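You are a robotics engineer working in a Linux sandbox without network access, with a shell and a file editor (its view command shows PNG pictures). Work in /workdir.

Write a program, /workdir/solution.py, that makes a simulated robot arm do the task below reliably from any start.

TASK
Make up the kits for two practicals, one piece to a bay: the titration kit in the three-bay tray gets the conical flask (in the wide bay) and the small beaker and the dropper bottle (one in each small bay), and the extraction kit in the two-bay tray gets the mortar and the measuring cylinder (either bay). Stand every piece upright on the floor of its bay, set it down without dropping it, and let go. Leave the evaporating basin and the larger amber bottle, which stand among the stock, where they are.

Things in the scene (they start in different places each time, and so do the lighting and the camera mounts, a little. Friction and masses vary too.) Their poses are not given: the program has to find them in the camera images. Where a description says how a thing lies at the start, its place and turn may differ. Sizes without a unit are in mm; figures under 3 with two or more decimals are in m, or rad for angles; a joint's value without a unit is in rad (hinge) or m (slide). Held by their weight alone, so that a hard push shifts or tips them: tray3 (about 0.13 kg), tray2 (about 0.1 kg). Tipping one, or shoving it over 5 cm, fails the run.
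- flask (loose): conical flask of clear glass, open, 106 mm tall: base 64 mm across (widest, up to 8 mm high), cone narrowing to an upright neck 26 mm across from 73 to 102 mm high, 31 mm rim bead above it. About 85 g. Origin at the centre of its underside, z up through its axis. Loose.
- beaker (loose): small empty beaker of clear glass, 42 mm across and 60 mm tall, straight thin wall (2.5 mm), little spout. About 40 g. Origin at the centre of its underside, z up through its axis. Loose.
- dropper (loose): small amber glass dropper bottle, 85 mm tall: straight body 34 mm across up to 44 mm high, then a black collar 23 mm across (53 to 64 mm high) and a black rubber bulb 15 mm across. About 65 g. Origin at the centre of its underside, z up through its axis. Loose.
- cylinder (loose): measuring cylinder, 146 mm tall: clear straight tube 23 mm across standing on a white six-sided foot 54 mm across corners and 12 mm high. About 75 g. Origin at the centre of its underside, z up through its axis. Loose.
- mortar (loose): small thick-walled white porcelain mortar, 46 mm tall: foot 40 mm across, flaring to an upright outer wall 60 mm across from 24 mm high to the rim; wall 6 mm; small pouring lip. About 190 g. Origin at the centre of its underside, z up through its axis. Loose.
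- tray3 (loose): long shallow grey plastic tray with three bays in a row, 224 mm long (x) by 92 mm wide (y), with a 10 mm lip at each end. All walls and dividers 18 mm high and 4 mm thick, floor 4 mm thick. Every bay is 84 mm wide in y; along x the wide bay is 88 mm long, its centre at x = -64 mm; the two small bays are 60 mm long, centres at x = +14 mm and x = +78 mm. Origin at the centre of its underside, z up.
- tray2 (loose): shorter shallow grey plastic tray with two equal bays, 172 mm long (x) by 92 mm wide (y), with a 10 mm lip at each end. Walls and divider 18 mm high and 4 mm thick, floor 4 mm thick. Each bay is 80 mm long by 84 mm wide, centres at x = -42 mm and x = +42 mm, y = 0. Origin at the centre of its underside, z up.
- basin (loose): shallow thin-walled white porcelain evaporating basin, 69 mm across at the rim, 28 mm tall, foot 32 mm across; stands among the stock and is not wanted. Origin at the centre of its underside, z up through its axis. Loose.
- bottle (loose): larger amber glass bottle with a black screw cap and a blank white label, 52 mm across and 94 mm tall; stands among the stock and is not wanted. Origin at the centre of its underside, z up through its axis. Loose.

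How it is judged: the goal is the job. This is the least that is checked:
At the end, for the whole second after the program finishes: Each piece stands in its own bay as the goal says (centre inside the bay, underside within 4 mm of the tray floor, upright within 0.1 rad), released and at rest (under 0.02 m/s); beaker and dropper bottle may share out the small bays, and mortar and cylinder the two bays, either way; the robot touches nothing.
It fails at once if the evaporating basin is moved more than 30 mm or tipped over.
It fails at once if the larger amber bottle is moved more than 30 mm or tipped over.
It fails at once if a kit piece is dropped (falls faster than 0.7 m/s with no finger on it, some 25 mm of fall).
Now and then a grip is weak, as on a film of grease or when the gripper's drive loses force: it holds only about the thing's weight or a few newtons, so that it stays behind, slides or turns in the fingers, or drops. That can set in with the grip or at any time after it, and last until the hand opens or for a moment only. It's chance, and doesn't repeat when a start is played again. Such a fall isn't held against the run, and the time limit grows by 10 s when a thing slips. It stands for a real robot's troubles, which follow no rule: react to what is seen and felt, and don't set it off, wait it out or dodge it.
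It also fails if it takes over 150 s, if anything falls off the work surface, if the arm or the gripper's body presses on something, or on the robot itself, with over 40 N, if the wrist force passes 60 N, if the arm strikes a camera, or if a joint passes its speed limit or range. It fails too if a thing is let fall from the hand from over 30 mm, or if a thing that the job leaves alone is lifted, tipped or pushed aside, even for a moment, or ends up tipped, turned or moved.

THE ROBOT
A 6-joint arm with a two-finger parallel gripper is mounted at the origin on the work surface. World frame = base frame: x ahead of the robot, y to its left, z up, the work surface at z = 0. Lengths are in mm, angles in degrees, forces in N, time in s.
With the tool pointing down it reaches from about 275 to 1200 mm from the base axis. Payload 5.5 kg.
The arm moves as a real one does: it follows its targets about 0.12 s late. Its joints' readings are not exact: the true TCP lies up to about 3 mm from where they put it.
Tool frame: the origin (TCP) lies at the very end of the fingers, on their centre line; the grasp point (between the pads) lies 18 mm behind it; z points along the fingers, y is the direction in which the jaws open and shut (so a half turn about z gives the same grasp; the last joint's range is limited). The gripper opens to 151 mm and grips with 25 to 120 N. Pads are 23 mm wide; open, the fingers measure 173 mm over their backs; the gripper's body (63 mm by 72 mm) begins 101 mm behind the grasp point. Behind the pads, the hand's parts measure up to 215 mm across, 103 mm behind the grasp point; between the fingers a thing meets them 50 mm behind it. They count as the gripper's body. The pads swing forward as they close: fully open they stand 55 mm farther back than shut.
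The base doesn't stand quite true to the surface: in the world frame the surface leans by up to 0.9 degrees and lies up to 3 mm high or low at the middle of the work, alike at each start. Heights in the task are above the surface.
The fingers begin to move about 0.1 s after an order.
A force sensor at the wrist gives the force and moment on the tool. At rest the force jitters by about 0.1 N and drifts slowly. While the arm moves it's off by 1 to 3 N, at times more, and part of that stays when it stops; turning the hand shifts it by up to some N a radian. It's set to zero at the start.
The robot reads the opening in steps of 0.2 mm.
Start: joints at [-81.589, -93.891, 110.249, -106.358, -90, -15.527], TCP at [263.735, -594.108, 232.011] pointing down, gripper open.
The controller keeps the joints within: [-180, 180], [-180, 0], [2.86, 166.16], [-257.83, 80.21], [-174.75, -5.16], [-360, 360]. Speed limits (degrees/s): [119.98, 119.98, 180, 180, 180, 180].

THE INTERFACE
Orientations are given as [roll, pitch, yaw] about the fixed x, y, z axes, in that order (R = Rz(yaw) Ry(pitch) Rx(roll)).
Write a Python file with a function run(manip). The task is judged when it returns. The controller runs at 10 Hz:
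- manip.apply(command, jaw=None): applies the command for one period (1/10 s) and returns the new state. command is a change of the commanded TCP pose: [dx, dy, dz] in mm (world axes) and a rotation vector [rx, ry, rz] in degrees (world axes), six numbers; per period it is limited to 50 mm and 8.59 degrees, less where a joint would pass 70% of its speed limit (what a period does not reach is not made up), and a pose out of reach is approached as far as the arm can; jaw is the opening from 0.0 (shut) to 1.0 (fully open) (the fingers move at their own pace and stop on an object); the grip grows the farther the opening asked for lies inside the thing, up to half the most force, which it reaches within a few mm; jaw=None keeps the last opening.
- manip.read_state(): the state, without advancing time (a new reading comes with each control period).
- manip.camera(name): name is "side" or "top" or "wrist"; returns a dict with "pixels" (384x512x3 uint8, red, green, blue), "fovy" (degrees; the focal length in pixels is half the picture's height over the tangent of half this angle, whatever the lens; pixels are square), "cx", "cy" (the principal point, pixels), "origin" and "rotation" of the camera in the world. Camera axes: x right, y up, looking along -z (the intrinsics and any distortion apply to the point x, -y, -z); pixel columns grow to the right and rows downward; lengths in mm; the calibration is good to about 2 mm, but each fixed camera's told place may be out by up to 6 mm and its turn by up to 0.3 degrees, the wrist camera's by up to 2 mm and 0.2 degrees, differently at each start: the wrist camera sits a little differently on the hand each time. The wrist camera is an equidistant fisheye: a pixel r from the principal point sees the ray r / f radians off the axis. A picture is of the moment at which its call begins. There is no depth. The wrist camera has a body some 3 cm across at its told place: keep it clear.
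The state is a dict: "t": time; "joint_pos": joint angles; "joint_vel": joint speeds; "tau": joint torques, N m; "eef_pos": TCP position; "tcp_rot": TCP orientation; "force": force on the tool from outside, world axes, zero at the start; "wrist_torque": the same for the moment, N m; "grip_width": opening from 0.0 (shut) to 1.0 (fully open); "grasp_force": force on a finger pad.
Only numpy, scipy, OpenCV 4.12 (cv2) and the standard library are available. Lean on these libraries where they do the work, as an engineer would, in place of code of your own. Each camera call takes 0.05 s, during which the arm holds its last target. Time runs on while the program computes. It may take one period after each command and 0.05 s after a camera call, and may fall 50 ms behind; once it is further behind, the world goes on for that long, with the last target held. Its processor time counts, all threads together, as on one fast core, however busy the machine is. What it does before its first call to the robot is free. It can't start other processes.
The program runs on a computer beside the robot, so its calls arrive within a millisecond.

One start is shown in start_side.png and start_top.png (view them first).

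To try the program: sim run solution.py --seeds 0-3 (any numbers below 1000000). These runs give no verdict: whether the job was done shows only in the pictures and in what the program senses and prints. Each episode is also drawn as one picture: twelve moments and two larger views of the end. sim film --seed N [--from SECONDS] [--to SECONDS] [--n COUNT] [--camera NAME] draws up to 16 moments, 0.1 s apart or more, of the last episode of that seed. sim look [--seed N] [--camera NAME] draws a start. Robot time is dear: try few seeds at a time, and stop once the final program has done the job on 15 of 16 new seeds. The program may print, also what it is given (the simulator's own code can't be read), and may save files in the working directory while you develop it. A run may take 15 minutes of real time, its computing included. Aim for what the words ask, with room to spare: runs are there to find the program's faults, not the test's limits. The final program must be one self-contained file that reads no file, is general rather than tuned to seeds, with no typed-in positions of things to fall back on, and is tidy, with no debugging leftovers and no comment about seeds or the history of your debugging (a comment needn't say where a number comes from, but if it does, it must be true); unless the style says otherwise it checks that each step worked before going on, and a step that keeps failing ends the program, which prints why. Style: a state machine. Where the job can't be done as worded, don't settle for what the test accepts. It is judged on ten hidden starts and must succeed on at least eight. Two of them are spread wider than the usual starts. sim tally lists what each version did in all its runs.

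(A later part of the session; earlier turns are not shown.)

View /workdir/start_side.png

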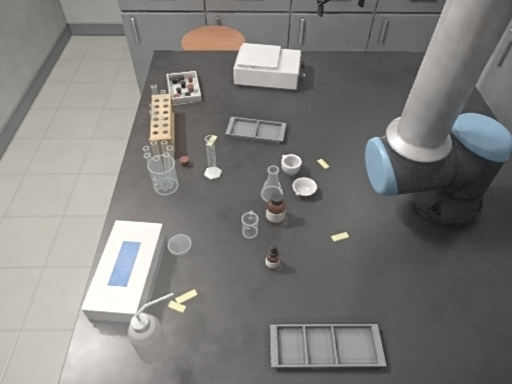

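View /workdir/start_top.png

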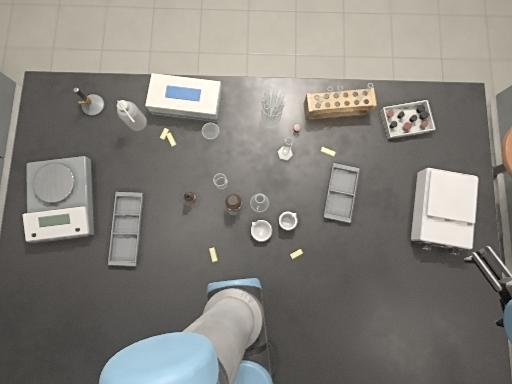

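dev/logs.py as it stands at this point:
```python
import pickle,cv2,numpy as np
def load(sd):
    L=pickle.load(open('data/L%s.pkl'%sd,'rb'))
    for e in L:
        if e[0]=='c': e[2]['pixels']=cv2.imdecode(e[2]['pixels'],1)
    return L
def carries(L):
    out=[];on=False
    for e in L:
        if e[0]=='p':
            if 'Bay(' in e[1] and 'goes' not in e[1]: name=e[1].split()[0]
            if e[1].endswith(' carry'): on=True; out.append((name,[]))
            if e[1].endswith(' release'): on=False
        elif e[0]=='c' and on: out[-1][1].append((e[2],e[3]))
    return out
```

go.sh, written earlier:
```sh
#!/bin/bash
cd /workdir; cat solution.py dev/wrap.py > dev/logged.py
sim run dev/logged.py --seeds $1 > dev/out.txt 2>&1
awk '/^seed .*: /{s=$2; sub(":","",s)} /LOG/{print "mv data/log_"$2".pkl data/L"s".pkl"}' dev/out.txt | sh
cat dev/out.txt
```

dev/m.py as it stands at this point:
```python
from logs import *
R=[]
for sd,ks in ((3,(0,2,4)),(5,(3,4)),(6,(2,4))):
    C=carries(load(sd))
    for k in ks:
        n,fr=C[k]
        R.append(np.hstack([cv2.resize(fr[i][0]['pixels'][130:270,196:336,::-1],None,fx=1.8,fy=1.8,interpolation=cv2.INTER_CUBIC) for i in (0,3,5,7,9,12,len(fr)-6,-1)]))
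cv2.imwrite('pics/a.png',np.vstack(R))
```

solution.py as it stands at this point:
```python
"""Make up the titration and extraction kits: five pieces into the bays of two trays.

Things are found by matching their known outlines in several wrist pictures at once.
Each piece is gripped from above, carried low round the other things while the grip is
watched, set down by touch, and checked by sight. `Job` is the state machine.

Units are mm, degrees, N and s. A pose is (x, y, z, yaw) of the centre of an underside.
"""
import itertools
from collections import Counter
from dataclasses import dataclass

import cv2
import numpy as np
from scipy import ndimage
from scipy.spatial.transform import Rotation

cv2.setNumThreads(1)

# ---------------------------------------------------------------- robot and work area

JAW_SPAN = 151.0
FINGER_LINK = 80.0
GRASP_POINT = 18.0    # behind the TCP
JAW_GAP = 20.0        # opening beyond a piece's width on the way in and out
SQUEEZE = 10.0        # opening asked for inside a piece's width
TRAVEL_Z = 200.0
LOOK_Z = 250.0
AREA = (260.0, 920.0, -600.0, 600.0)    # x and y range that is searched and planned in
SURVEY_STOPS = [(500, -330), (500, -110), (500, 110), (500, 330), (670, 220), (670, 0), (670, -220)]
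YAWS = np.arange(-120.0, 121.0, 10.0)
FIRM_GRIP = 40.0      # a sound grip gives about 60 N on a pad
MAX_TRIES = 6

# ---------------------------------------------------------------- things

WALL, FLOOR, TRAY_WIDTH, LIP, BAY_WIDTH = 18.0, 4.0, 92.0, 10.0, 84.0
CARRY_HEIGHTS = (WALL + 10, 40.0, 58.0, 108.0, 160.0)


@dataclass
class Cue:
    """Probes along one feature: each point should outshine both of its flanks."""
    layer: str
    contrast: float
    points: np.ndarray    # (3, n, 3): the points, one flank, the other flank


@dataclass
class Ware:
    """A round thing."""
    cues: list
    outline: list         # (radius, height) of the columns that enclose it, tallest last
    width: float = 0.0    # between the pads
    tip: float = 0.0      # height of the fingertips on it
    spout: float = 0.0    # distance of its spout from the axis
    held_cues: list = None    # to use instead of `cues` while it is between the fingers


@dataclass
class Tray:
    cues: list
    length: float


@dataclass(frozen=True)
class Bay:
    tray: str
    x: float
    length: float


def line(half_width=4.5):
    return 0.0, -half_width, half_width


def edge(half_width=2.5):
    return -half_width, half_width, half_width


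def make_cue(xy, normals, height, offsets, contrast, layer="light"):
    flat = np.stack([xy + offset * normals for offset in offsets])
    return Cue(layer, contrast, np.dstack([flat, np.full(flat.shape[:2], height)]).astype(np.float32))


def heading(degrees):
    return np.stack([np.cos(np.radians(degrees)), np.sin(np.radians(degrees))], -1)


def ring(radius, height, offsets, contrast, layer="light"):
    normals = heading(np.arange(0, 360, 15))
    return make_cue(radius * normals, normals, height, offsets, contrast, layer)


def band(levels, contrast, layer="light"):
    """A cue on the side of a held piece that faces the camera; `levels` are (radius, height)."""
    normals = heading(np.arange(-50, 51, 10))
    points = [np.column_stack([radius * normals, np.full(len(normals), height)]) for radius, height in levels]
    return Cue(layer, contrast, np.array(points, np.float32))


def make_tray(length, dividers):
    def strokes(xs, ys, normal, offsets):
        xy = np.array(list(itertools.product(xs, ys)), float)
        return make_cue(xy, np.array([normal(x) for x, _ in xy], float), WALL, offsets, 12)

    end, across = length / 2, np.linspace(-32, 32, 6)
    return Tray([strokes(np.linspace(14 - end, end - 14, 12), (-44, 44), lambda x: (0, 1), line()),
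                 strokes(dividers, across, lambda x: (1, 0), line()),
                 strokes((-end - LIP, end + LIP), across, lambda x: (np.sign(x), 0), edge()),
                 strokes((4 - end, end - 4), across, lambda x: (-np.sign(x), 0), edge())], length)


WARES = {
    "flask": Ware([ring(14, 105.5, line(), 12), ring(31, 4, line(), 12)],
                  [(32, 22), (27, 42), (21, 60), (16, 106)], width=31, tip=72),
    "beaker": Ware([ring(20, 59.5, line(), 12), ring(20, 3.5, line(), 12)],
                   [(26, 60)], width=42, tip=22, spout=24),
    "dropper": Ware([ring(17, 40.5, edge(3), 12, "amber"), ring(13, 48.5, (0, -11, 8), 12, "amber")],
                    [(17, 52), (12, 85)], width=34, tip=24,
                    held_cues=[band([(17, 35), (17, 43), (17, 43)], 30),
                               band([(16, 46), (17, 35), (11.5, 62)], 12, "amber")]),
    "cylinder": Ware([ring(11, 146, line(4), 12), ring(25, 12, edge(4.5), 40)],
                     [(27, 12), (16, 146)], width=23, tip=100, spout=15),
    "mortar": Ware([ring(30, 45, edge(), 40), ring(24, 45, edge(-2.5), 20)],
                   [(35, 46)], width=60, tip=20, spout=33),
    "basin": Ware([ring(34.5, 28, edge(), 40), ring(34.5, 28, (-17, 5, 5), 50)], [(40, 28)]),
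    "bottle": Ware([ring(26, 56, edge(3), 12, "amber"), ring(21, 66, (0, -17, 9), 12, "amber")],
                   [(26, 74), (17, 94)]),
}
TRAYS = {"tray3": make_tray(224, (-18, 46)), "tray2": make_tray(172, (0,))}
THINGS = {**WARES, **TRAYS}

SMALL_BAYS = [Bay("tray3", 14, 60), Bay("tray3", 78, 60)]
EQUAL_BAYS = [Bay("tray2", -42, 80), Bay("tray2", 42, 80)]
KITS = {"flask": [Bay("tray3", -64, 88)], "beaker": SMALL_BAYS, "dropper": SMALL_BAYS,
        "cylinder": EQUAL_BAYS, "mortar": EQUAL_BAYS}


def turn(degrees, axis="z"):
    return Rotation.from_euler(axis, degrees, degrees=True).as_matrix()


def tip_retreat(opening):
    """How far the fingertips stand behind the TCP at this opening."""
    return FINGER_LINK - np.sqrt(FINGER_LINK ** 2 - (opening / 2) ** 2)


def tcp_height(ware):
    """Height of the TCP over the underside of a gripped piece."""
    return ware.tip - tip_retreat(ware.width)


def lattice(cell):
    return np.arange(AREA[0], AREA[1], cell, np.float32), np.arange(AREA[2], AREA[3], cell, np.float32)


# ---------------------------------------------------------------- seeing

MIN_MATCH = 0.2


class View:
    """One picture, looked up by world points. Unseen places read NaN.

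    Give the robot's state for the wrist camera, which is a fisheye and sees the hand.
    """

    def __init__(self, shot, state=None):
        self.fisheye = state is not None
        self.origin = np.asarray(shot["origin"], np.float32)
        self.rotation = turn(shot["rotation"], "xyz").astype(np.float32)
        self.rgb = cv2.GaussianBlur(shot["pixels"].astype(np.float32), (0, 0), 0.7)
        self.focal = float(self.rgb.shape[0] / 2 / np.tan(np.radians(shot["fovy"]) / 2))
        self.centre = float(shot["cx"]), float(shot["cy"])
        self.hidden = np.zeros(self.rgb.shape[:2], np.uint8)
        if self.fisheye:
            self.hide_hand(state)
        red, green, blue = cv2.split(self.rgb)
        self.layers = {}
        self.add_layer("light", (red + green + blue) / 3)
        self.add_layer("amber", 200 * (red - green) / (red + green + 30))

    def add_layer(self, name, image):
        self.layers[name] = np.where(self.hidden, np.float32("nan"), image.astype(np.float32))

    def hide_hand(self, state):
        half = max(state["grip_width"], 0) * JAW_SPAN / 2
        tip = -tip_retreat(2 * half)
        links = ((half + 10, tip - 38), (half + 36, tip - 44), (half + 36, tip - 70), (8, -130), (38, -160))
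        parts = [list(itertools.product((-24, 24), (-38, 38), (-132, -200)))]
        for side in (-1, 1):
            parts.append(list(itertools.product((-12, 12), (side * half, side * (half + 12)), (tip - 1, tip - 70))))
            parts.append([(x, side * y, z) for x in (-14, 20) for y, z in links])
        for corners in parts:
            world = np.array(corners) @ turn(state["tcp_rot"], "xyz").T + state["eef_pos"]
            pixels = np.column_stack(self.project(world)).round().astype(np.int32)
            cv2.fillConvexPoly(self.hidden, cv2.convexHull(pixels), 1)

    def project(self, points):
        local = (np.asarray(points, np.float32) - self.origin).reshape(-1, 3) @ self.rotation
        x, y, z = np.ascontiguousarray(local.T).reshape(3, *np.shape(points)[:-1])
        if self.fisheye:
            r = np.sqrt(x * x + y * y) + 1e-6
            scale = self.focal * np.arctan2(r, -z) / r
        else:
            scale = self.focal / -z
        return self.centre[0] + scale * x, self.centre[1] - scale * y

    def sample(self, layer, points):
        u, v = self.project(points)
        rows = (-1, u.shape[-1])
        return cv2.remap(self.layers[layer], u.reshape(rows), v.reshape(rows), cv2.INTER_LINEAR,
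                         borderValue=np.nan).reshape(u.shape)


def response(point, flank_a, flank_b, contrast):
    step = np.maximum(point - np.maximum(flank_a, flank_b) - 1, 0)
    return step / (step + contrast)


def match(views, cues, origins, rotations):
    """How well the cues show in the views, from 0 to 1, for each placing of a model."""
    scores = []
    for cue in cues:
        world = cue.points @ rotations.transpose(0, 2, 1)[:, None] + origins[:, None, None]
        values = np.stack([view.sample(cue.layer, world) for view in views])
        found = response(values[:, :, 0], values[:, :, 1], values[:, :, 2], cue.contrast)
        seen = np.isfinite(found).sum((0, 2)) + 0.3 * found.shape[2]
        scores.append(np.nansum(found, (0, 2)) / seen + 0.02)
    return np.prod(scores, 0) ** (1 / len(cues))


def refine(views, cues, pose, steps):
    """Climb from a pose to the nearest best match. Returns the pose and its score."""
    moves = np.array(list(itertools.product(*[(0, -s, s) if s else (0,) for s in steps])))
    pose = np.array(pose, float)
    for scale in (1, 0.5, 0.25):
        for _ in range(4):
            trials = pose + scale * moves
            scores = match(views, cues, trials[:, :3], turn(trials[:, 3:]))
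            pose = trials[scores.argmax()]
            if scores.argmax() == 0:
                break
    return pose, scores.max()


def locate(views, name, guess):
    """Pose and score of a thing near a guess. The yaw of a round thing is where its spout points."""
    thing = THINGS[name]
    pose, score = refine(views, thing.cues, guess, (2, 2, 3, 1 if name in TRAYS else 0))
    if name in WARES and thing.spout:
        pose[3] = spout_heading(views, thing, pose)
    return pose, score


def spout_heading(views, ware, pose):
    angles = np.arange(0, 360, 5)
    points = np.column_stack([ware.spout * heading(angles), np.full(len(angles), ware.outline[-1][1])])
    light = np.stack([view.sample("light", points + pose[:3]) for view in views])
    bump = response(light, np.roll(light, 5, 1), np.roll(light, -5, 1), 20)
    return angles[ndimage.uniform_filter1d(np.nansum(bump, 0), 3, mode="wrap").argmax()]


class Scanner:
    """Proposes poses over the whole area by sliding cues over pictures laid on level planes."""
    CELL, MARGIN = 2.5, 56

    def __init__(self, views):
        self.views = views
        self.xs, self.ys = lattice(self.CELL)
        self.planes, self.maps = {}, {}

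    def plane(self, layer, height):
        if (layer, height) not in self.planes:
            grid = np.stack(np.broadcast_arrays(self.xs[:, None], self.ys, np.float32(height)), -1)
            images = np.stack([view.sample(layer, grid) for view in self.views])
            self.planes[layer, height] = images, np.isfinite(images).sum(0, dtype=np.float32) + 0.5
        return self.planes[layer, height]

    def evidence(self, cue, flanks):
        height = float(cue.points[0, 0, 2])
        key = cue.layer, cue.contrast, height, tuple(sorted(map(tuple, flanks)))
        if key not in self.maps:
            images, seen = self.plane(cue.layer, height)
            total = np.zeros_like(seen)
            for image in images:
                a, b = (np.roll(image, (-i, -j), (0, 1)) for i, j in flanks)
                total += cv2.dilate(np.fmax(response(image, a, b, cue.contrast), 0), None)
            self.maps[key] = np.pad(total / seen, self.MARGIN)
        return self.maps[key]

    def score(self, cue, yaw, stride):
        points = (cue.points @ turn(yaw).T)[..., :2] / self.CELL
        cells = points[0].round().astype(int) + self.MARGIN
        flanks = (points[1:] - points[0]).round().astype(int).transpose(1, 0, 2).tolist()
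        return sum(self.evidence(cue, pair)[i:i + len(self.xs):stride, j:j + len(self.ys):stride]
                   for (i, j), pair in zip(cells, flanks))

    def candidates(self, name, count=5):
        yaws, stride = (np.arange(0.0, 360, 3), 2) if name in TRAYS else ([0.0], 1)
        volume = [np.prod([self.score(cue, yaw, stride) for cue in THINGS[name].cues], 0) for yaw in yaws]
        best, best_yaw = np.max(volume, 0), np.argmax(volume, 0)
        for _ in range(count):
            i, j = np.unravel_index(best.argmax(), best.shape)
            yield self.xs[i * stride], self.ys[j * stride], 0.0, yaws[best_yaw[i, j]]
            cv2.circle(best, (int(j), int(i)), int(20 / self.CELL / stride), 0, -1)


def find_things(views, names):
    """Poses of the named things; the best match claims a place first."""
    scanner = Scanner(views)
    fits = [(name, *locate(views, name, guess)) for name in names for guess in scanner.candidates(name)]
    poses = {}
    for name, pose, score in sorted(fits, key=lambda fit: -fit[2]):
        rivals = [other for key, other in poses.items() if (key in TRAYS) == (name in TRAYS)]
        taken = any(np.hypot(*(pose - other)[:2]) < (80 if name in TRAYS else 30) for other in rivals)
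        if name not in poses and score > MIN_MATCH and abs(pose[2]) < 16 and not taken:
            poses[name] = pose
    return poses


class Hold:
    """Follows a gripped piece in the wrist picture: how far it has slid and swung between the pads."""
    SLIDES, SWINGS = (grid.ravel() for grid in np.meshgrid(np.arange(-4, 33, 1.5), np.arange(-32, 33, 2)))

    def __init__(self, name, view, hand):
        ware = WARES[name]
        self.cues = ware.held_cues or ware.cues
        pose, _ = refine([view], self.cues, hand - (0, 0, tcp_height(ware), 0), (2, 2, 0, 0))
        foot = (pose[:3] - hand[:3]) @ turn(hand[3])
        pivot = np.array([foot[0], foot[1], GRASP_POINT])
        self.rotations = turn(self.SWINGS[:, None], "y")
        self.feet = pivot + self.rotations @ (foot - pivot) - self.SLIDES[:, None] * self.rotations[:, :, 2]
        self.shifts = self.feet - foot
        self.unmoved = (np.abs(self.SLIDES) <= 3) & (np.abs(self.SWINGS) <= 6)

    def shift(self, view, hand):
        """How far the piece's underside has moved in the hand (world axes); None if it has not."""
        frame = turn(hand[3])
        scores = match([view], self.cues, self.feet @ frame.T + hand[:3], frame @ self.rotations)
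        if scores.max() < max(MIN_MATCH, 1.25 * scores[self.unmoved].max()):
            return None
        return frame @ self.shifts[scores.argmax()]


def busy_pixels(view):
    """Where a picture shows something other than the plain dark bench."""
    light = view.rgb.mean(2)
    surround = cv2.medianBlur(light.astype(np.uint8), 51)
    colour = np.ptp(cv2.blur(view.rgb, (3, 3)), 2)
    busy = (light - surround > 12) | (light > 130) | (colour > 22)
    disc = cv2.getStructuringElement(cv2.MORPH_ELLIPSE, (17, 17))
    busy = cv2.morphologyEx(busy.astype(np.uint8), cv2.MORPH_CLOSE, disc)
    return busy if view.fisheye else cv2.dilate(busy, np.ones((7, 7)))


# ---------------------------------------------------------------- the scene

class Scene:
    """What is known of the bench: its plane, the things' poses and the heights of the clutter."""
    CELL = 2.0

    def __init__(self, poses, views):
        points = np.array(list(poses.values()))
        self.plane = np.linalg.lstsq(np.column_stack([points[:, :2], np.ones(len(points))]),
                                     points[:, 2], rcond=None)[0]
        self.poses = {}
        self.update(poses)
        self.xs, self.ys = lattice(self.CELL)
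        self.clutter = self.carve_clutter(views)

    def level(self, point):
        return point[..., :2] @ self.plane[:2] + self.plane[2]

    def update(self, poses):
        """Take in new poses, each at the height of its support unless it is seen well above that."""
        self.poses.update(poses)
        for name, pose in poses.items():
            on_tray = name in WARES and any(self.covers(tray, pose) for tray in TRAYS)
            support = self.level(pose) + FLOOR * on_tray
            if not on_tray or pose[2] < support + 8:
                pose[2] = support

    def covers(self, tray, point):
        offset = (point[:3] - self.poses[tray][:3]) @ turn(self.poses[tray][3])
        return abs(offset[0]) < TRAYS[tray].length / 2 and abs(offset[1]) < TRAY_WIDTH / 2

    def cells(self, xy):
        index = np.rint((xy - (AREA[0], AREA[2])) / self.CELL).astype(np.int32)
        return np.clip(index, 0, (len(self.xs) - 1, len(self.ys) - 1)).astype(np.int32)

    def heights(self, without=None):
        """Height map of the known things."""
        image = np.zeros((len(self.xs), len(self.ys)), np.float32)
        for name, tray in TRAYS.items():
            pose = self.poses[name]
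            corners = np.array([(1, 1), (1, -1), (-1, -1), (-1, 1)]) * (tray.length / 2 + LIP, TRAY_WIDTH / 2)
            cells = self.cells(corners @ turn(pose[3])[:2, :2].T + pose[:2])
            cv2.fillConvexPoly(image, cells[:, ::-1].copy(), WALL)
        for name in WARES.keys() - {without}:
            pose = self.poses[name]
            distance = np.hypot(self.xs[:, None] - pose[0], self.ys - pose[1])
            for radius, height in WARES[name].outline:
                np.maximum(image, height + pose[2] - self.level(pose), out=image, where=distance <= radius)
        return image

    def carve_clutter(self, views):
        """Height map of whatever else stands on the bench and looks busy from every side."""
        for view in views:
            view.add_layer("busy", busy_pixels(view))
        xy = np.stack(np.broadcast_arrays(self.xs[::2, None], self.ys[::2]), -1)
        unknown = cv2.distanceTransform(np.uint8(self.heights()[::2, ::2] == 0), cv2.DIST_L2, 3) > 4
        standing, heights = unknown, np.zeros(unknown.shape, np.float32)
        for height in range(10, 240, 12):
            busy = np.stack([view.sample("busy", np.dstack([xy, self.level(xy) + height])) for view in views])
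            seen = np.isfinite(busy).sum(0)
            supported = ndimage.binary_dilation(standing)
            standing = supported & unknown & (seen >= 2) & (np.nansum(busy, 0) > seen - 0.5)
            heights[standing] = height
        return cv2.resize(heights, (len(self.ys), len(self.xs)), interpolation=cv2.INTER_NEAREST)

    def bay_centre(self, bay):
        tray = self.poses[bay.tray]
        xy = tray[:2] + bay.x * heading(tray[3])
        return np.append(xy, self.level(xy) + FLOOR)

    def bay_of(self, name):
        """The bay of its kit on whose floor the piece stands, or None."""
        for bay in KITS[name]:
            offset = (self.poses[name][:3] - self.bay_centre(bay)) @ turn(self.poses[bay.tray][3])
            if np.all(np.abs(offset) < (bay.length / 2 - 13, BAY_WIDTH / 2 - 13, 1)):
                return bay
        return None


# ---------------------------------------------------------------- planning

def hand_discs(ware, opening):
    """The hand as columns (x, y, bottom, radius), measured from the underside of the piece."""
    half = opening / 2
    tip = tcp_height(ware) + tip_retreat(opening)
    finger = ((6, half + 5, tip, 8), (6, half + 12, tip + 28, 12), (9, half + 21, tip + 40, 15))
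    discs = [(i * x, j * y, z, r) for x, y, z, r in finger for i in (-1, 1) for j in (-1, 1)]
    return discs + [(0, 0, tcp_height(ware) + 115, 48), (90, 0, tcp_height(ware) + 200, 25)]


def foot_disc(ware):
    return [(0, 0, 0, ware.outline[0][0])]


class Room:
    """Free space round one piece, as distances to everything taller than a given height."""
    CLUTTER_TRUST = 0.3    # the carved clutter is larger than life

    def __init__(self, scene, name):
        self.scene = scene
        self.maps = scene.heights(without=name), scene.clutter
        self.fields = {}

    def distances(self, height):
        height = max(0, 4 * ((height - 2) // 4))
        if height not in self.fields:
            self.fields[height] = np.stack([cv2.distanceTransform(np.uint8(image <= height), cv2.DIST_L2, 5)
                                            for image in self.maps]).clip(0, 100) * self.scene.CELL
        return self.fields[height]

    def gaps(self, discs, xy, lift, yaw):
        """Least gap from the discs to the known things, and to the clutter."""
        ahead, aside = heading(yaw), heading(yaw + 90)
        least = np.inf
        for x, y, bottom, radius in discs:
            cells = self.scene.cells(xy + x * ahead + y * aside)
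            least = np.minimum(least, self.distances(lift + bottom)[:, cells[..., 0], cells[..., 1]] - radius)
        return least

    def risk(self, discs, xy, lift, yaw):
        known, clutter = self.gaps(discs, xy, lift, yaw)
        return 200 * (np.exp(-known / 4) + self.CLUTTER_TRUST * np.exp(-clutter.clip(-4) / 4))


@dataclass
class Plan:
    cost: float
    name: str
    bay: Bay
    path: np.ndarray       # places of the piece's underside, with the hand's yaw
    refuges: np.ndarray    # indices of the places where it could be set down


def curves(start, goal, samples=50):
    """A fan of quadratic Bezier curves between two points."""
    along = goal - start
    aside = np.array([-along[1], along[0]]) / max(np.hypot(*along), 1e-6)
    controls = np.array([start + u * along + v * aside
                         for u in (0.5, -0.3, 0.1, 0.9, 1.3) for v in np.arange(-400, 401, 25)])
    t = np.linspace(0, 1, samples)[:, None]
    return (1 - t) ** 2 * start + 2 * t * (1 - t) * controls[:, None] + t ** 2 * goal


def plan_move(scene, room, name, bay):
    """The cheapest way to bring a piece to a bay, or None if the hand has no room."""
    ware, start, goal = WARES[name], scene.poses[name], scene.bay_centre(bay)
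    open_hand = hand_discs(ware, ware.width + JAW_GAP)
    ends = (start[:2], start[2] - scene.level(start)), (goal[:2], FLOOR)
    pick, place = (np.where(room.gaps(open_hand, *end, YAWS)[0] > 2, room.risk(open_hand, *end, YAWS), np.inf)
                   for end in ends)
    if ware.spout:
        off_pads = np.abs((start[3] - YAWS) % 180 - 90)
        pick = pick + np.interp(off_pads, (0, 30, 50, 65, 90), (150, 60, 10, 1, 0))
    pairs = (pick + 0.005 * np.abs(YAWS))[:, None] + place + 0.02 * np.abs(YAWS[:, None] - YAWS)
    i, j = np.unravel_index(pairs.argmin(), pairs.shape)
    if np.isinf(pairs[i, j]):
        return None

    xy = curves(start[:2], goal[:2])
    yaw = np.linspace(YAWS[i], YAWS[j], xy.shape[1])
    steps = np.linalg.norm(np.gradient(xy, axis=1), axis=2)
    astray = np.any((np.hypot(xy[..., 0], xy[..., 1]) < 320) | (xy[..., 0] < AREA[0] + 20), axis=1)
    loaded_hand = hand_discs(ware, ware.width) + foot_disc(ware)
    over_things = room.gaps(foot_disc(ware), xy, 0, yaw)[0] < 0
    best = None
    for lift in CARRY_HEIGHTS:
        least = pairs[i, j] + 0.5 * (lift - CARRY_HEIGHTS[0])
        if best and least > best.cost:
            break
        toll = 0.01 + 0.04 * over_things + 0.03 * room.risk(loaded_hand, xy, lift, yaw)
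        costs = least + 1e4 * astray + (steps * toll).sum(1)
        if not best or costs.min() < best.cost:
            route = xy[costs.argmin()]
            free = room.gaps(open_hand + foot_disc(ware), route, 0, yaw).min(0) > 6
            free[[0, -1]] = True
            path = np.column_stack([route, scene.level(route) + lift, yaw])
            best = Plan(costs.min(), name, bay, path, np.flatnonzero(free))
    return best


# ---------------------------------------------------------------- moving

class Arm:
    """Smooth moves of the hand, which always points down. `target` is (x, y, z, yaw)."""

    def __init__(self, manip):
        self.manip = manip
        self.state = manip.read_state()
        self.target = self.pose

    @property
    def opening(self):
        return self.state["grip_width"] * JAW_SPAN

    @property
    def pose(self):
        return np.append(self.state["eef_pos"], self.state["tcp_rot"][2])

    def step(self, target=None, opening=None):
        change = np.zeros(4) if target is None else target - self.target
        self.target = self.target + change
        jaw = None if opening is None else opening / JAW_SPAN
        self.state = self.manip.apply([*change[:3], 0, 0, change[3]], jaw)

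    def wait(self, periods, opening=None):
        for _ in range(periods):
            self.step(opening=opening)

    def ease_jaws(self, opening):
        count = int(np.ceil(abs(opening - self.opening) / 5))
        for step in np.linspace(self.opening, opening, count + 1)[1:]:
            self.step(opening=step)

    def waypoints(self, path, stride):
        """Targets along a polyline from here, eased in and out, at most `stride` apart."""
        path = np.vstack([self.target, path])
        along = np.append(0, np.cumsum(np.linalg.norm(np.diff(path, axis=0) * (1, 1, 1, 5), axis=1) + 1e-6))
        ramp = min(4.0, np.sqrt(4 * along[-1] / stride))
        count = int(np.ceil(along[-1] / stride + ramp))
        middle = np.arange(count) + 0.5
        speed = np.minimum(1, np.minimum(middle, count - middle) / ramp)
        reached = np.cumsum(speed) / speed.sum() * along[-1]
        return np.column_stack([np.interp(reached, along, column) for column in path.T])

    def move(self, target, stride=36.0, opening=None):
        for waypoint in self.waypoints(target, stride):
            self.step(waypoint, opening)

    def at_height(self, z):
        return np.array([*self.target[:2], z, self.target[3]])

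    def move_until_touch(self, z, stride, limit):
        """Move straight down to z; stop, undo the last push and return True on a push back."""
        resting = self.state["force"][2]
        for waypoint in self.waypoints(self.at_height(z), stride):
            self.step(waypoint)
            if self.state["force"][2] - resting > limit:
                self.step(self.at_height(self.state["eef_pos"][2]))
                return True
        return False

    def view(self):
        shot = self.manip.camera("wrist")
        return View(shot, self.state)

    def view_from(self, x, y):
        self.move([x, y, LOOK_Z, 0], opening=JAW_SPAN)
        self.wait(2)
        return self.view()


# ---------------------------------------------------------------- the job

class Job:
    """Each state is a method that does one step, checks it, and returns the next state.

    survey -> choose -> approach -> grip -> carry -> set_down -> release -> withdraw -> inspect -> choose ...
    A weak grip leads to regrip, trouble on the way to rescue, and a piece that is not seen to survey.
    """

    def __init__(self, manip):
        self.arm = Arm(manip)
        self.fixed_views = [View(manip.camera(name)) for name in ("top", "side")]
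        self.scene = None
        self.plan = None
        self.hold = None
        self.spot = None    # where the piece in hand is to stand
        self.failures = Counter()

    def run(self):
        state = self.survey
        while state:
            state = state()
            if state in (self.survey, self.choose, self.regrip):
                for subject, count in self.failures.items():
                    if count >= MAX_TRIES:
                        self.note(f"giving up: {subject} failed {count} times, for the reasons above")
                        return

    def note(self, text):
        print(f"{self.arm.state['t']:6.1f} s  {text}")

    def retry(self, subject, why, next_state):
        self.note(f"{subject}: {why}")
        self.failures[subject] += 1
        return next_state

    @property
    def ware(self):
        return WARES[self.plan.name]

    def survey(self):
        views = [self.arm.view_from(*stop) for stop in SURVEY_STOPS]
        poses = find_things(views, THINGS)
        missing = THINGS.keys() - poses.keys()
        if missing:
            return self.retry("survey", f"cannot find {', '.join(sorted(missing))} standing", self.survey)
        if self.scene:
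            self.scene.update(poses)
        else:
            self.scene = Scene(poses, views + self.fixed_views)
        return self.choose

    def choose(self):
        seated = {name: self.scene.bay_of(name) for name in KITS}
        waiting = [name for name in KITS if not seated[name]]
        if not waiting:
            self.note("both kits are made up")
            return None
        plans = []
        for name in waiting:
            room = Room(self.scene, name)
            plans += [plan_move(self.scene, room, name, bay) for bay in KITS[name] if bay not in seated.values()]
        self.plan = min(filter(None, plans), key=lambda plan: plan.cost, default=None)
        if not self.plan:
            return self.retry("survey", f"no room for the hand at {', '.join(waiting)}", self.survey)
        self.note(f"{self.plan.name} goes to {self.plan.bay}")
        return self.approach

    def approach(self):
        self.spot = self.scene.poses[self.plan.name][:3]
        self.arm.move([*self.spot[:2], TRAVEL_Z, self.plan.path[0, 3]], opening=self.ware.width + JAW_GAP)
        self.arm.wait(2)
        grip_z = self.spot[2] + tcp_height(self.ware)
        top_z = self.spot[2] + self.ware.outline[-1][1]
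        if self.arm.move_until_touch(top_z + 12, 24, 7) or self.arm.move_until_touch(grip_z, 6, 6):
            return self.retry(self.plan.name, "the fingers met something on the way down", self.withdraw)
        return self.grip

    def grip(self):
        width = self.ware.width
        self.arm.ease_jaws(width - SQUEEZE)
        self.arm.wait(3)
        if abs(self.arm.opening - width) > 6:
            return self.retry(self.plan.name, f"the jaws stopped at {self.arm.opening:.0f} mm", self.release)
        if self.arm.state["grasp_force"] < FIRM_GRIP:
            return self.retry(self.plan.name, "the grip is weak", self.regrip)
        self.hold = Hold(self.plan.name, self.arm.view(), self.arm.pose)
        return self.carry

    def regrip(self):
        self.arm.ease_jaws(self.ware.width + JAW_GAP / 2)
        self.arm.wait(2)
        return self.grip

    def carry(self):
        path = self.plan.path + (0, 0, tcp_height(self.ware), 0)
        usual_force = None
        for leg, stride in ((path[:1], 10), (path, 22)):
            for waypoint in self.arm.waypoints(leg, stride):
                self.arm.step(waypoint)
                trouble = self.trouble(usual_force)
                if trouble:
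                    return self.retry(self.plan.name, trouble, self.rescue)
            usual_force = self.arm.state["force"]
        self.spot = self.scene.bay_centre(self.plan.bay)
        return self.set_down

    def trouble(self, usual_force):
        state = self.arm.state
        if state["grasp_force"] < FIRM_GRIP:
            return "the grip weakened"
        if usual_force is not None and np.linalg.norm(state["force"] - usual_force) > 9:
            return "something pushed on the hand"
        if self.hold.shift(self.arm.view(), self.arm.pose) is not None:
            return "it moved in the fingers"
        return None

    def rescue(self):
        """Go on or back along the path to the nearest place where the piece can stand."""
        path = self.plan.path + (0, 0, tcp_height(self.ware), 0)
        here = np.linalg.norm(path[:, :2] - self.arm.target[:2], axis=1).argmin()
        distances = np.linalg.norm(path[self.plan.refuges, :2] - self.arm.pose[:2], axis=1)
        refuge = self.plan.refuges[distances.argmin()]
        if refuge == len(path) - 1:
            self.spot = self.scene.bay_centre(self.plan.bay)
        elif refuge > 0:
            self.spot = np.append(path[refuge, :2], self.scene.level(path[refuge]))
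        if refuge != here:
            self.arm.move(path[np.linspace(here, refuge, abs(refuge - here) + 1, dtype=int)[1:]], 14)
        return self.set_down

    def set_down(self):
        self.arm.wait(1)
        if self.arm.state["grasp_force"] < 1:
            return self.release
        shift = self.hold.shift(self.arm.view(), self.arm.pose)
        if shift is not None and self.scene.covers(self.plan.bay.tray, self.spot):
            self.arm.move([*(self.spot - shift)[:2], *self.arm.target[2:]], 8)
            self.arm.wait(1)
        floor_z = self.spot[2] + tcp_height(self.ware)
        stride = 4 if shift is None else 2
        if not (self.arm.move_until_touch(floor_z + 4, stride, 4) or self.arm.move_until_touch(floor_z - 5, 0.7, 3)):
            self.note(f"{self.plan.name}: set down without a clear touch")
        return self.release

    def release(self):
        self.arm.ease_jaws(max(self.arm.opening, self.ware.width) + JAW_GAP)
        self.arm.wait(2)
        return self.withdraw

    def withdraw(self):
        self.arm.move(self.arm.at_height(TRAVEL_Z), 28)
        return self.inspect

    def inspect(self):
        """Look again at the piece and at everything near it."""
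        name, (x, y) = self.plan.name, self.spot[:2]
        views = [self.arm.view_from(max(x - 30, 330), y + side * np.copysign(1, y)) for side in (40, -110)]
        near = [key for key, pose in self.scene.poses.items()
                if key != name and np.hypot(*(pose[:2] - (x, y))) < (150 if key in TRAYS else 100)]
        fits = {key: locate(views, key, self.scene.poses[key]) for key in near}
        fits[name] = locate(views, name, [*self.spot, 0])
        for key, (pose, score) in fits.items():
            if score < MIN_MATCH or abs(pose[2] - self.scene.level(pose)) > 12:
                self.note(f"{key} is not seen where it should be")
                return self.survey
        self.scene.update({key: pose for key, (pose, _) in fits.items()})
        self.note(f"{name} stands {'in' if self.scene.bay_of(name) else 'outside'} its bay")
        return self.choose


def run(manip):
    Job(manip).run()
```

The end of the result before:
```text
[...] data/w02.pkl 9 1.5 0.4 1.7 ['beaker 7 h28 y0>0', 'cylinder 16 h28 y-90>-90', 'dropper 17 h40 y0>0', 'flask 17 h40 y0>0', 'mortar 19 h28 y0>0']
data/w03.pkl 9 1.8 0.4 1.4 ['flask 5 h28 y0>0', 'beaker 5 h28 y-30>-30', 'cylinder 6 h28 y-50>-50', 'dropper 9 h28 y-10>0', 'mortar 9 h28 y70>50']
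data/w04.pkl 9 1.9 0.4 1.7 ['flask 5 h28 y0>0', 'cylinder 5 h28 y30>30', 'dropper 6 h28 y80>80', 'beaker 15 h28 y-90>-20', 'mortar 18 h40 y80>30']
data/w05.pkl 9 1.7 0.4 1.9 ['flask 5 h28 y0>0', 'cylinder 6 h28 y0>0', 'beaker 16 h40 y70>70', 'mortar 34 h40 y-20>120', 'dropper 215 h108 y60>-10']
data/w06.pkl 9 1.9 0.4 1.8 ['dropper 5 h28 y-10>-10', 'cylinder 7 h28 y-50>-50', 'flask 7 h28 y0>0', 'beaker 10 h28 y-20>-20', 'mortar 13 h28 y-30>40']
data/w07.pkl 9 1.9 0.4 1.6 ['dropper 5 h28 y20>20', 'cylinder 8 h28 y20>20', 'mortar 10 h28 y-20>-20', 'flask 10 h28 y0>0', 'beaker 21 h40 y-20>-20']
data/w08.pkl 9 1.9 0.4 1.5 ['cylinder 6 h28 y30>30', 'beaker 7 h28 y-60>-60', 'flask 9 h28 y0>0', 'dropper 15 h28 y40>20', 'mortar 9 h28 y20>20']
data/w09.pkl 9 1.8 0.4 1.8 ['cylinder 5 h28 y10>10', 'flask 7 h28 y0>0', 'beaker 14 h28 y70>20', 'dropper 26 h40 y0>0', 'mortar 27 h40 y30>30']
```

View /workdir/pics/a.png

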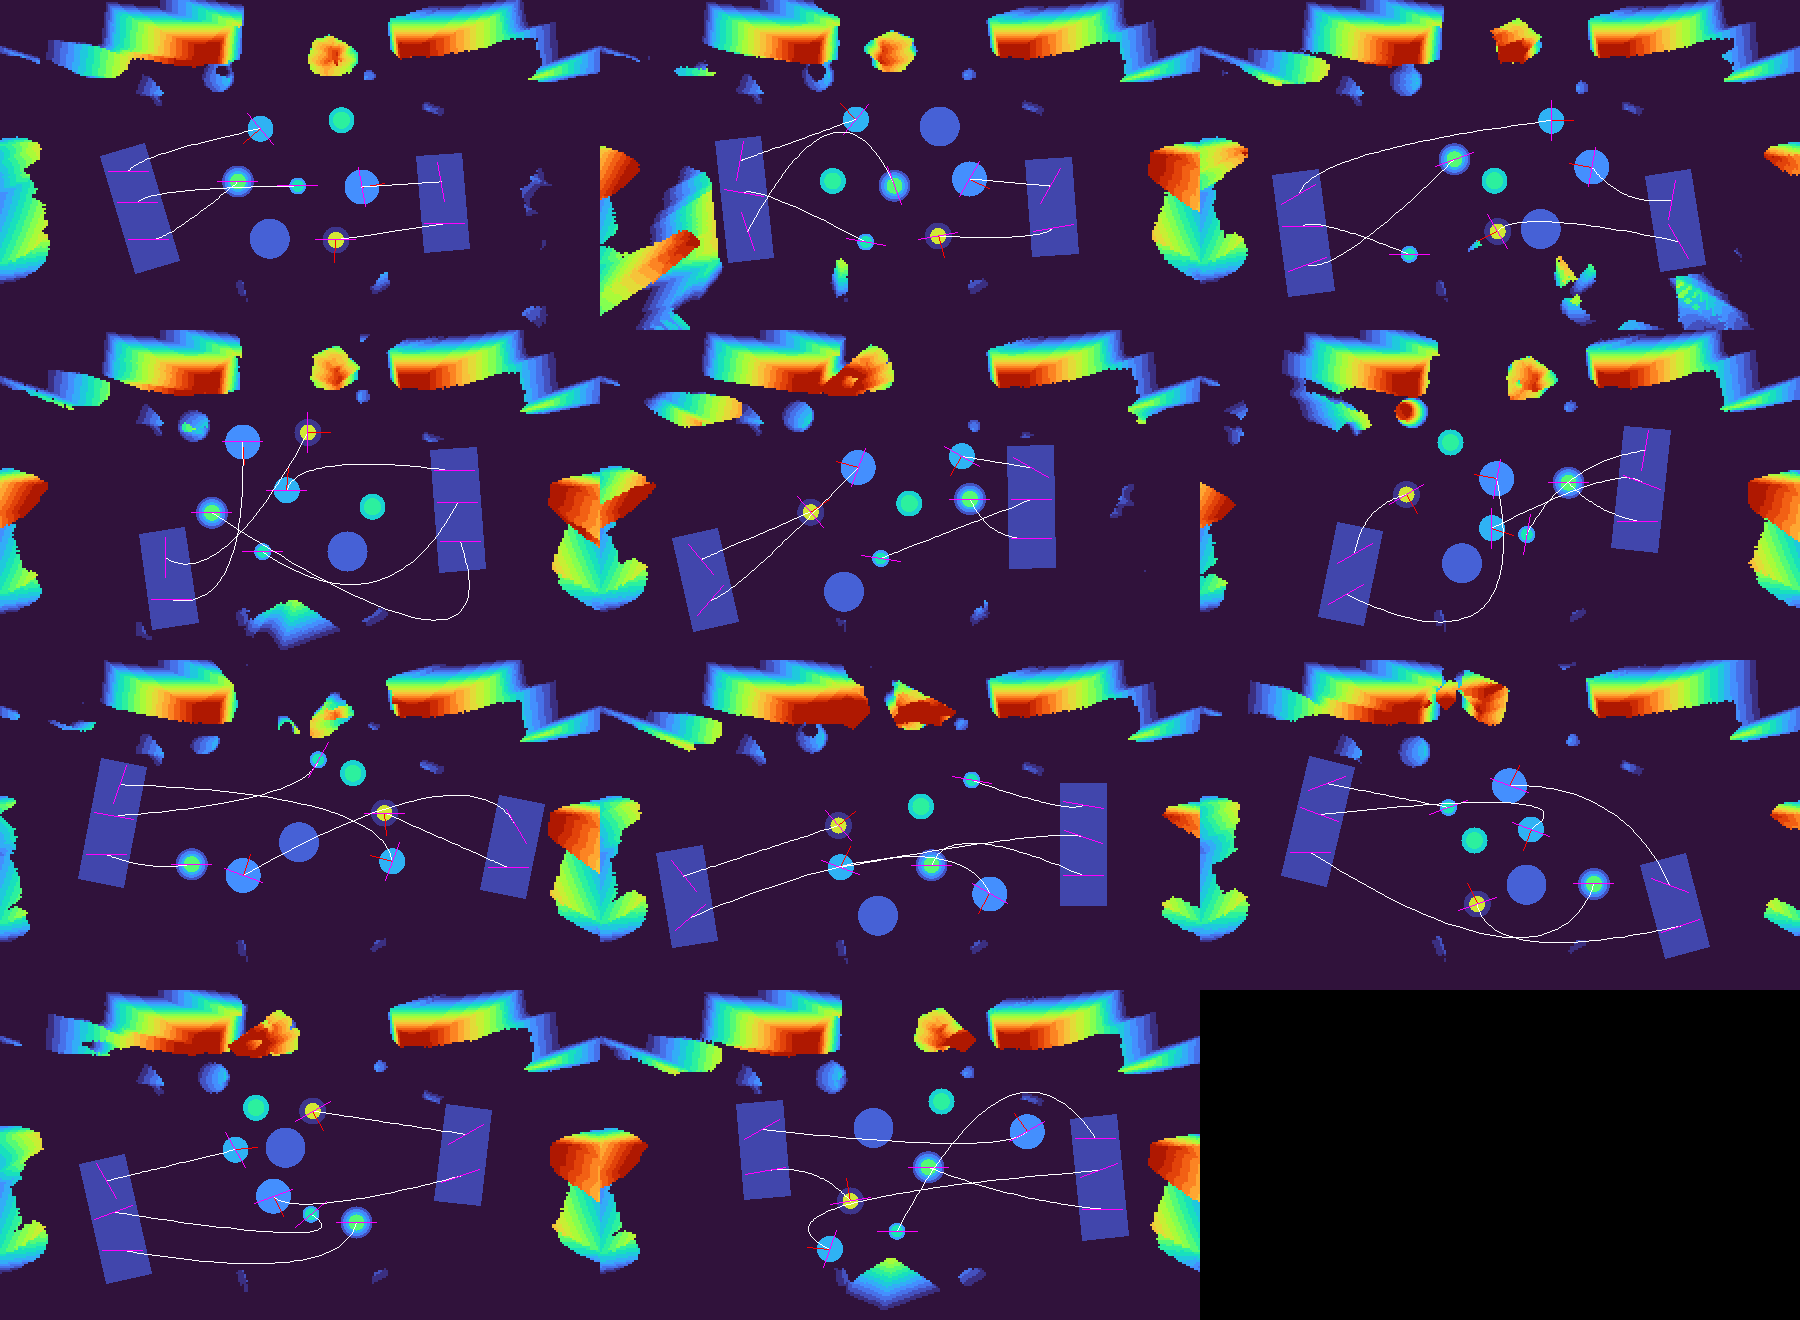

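```bash
cd /workdir; python3 - <<'E'
s=open('solution.py').read()
def rep(a,b):
    global s
    assert s.count(a)==1,a
    s=s.replace(a,b)
rep('''    SLIDES, SWINGS = (grid.ravel() for grid in np.meshgrid(np.arange(-4, 33, 1.5), np.arange(-32, 33, 2)))
''','')
rep('''        self.rotations = turn(self.SWINGS[:, None], "y")
''','''        swings = [0] if ware.held_cues else np.arange(-32, 33, 2)    # a band alone shows no swing
        slides, swings = (grid.ravel() for grid in np.meshgrid(np.arange(-7.5, 33, 1.5), swings))
        self.rotations = turn(swings[:, None], "y")
''')
s=s.replace("self.SLIDES","slides").replace("self.SWINGS","swings")
rep('''            if np.all(np.abs(offset) < (bay.length / 2 - 13, BAY_WIDTH / 2 - 13, 1)):
''','''            play = np.array([bay.length, BAY_WIDTH]) / 2 - WARES[name].outline[0][0] + 6
            if np.all(np.abs(offset[:2]) < play) and abs(offset[2]) < 1:
''')
open('solution.py','w').write(s)
E
dev/go.sh 7-10
cat > dev/t6.py <<'E'
import sys; sys.path.insert(0,'.')
from solution import *
from logs import *
T=[]
for sd in sys.argv[1:]:
    C=[e for e in load(sd) if e[0]=='c'][:9]
    V=[View(e[2],e[3]) for e in C[2:]]
    sc=Scene(find_things(V,THINGS),V+[View(e[2]) for e in C[:2]])
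    print(sc.clutter.max())
    T.append(cv2.applyColorMap((np.maximum(sc.clutter,sc.heights())).astype('u1'),cv2.COLORMAP_TURBO)[::-1,::-1])
while len(T)%3: T.append(T[0]*0)
cv2.imwrite('pics/a.png',np.vstack([np.hstack(T[i:i+3]) for i in range(0,len(T),3)]))
E
python3 dev/t6.py 3 4 5 6 7 8 9 10
```

View /workdir/pics/a.png

```text
seed 7: ran (90.13 s, 3.78 s of it while the program computed)
  peaks (forces smoothed over 0.04 s; joint_speed as a share of its limit): {'wrist_N': 14.07, 'joint_speed': 0.33}
  printed:
    LOG 18052828
      10.1 s  cylinder goes to Bay(tray='tray2', x=-42, length=80)
          cost 5 lift 28 [[499.0, -154.0, 27.0, 50.0], [538.0, -303.0, 28.0, 50.0]]
          release dz -0.1 [-6.3  1.8  6.8] gf 61
      26.6 s  cylinder stands in its bay
          off [-1.5  0.  -0. ] bay [-0.1 -0.3 -0. ] 0.65 0.56
      26.6 s  dropper goes to Bay(tray='tray3', x=78, length=60)
          cost 5 lift 28 [[586.0, 184.0, 29.0, 0.0], [481.0, 385.0, 27.0, 0.0]]
          release dz 2.2 [-4.4  0.5  9.5] gf 62
      41.0 s  dropper stands in its bay
          off [0. 0. 0.] bay [-1.9  1.1 -0. ] 0.66 0.37
      41.0 s  flask goes to Bay(tray='tray3', x=-64, length=88)
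          cost 13 lift 28 [[686.0, -60.0, 31.0, 0.0], [342.0, 366.0, 24.0, 0.0]]
          release dz 4.4 [-3.7  0.5  4.1] gf 61
      56.2 s  flask stands in its bay
          off [-1.  1. -0.] bay [-1.  -0.2 -0. ] 0.64 0.34
      56.2 s  mortar goes to Bay(tray='tray2', x=42, length=80)
          cost 11 lift 28 [[677.0, 69.0, 31.0, 50.0], [619.0, -286.0, 30.0, 50.0]]
          release dz -0.2 [-6.8  1.4  6.4] gf 65
      72.4 s  mortar stands in its bay
          off [-0.5  0.5 -0. ] bay [ 0.2  1.5 -0. ] 0.59 0.58 0.64
      72.4 s  beaker goes to Bay(tray='tray3', x=14, length=60)
          cost 15 lift 28 [[593.0, -84.0, 29.0, 80.0], [419.0, 377.0, 26.0, 20.0]]
          release dz 3.9 [-5.   0.5  6.7] gf 62
      88.7 s  beaker stands in its bay
          off [-1.5  0.5 -0. ] bay [-1.4  1.1 -0. ] 0.60 0.35 0.38 0.37
      88.7 s  both kits are made up
seed 8: ran (94.87 s, 3.77 s of it while the program computed)
  peaks (forces smoothed over 0.04 s; joint_speed as a share of its limit): {'wrist_N': 20.36, 'joint_speed': 0.3}
  printed:
    LOG 18052827
      10.1 s  mortar goes to Bay(tray='tray2', x=42, length=80)
          cost 8 lift 28 [[504.0, -60.0, 28.0, 0.0], [478.0, -361.0, 28.0, 0.0]]
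          release dz -0.6 [ 4.6  2.2 10.8] gf 65
      27.4 s  mortar stands in its bay
          off [ 0.5 -1.   0. ] bay [ 0.1 -1.2  0. ] 0.54 0.65
      27.4 s  flask goes to Bay(tray='tray3', x=-64, length=88)
          cost 9 lift 28 [[574.0, -118.0, 29.0, 0.0], [374.0, 353.0, 26.0, 0.0]]
          release dz 6.5 [ 4.   0.4 17.3] gf 62
      42.2 s  flask stands in its bay
          off [-1.  1. -0.] bay [-2.5 -0.5 -0. ] 0.67 0.32
      42.2 s  dropper goes to Bay(tray='tray3', x=14, length=60)
          cost 11 lift 28 [[659.0, -74.0, 30.0, 0.0], [453.0, 353.0, 27.0, 0.0]]
          release dz 2.5 [ 5.1 -0.9 11.9] gf 62
      59.8 s  dropper stands in its bay
          off [ 0.  -0.5  0. ] bay [0. 0. 0.] 0.30 0.67 0.37
      59.8 s  cylinder goes to Bay(tray='tray2', x=-42, length=80)
          cost 25 lift 58 [[468.0, 106.0, 57.0, -10.0], [397.0, -384.0, 57.0, -10.0]]
      64.0 s  cylinder: the grip is weak
          release dz -1.8 [ 4.7  1.3 10.3] gf 61
      77.6 s  cylinder stands in its bay
          off [ 1.  -1.5  0. ] bay [ 0.4 -2.2  0. ] 0.63 0.66 0.54
      77.6 s  beaker goes to Bay(tray='tray3', x=78, length=60)
          cost 101 lift 28 [[398.0, -140.0, 27.0, 50.0], [517.0, 352.0, 28.0, 20.0]]
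          release dz 3.3 [7.3 1.  6.1] gf 62
      93.4 s  beaker stands in its bay
          off [ 0.   0.5 -0. ] bay [-0.   0.5 -0. ] 0.58 0.35 0.28
      93.4 s  both kits are made up
seed 9: ran (91.51 s, 3.41 s of it while the program computed)
  peaks (forces smoothed over 0.04 s; joint_speed as a share of its limit): {'wrist_N': 15.46, 'joint_speed': 0.39}
  printed:
    LOG 18053014
      10.1 s  mortar goes to Bay(tray='tray2', x=-42, length=80)
          cost 7 lift 28 [[667.0, -74.0, 31.0, 90.0], [562.0, -327.0, 28.0, 90.0]]
          release dz 0.3 [-7.4  4.3 10.8] gf 65
      28.5 s  mortar stands in its bay
          off [0. 0. 0.] bay [0. 0. 0.] 0.57 0.64
      28.5 s  beaker goes to Bay(tray='tray3', x=14, length=60)
          cost 9 lift 28 [[448.0, -76.0, 27.0, -30.0], [524.0, 288.0, 29.0, -30.0]]
          release dz 1.5 [-1.8  1.3  8.4] gf 62
      44.4 s  beaker stands in its bay
          off [ 0. -1. -0.] bay [ 0.2 -0.9 -0. ] 0.58 0.24
      44.4 s  cylinder goes to Bay(tray='tray2', x=42, length=80)
          cost 8 lift 28 [[444.0, 78.0, 27.0, -80.0], [478.0, -322.0, 27.0, -80.0]]
          release dz -0.3 [-2.8  1.1 10.2] gf 61
      60.6 s  cylinder stands in its bay
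          off [-1.  0. -0.] bay [ 1.   0.3 -0. ] 0.62 0.62 0.52
      60.6 s  flask goes to Bay(tray='tray3', x=-64, length=88)
          cost 9 lift 28 [[546.0, -132.0, 28.0, 0.0], [448.0, 304.0, 28.0, 0.0]]
          release dz 1.6 [-3.2  2.7  9.3] gf 61
      75.1 s  flask stands in its bay
          off [-0.5 -1.  -0. ] bay [-0.7 -1.4 -0. ] 0.63 0.32 0.24
      75.1 s  dropper goes to Bay(tray='tray3', x=78, length=60)
          cost 13 lift 40 [[546.0, 6.0, 41.0, -10.0], [587.0, 274.0, 42.0, -10.0]]
          release dz 1.4 [-2.   2.3  7.2] gf 62
      90.0 s  dropper stands in its bay
          off [-0.5 -1.  -0. ] bay [ 0.6 -0.   0. ] 0.52 0.20 0.29
      90.0 s  both kits are made up
seed 10: ran (91.37 s, 3.87 s of it while the program computed)
  peaks (forces smoothed over 0.04 s; joint_speed as a share of its limit): {'wrist_N': 14.12, 'joint_speed': 0.4}
  printed:
    LOG 18052833
      10.1 s  beaker goes to Bay(tray='tray3', x=78, length=60)
          cost 5 lift 28 [[672.0, -188.0, 28.0, -60.0], [640.0, -367.0, 28.0, -60.0]]
          release dz -0.3 [-1.4  0.2  9. ] gf 62
      27.6 s  beaker stands in its bay
          off [-0.5 -1.  -0. ] bay [ 1.  -0.2  0. ] 0.54 0.43
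      27.6 s  cylinder goes to Bay(tray='tray2', x=-42, length=80)
          cost 6 lift 28 [[420.0, 20.0, 26.0, 60.0], [411.0, 249.0, 25.0, 60.0]]
          release dz 1.5 [-0.8 -2.8 10.7] gf 61
      42.2 s  cylinder stands in its bay
          off [-2.5  1.5 -0. ] bay [-3.3  1.6 -0. ] 0.66 0.56
      42.2 s  dropper goes to Bay(tray='tray3', x=14, length=60)
          cost 10 lift 28 [[518.0, 49.0, 27.0, 20.0], [575.0, -358.0, 27.0, 0.0]]
          release dz -0.7 [-0.5 -1.6  7.4] gf 62
      58.3 s  dropper stands in its bay
          off [0.5 1.  0. ] bay [-0.1  0.5 -0. ] 0.62 0.41 0.36
      58.3 s  flask goes to Bay(tray='tray3', x=-64, length=88)
          cost 10 lift 28 [[564.0, 126.0, 27.0, 0.0], [499.0, -346.0, 27.0, 0.0]]
          release dz -2.0 [-0.1 -1.   7.9] gf 60
      74.5 s  flask stands in its bay
          off [0.5 2.  0. ] bay [0.8 1.6 0. ] 0.61 0.38 0.46
      74.5 s  mortar goes to Bay(tray='tray2', x=42, length=80)
          cost 13 lift 28 [[644.0, -96.0, 28.0, 50.0], [495.0, 264.0, 26.0, 50.0]]
          release dz 1.5 [-0.4 -3.4 11.7] gf 65
      89.9 s  mortar stands in its bay
          off [-2.   1.5 -0. ] bay [-1.5  3.5 -0. ] 0.43 0.54 0.64
      89.9 s  both kits are made up
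seed 7 drawn, picture: /workdir/pics/film_40_7.png
seed 8 drawn, picture: /workdir/pics/film_40_8.png
seed 9 drawn, picture: /workdir/pics/film_40_9.png
seed 10 drawn, picture: /workdir/pics/film_40_10.png
4 run
238.0
238.0
238.0
238.0
238.0
238.0
238.0
238.0
```

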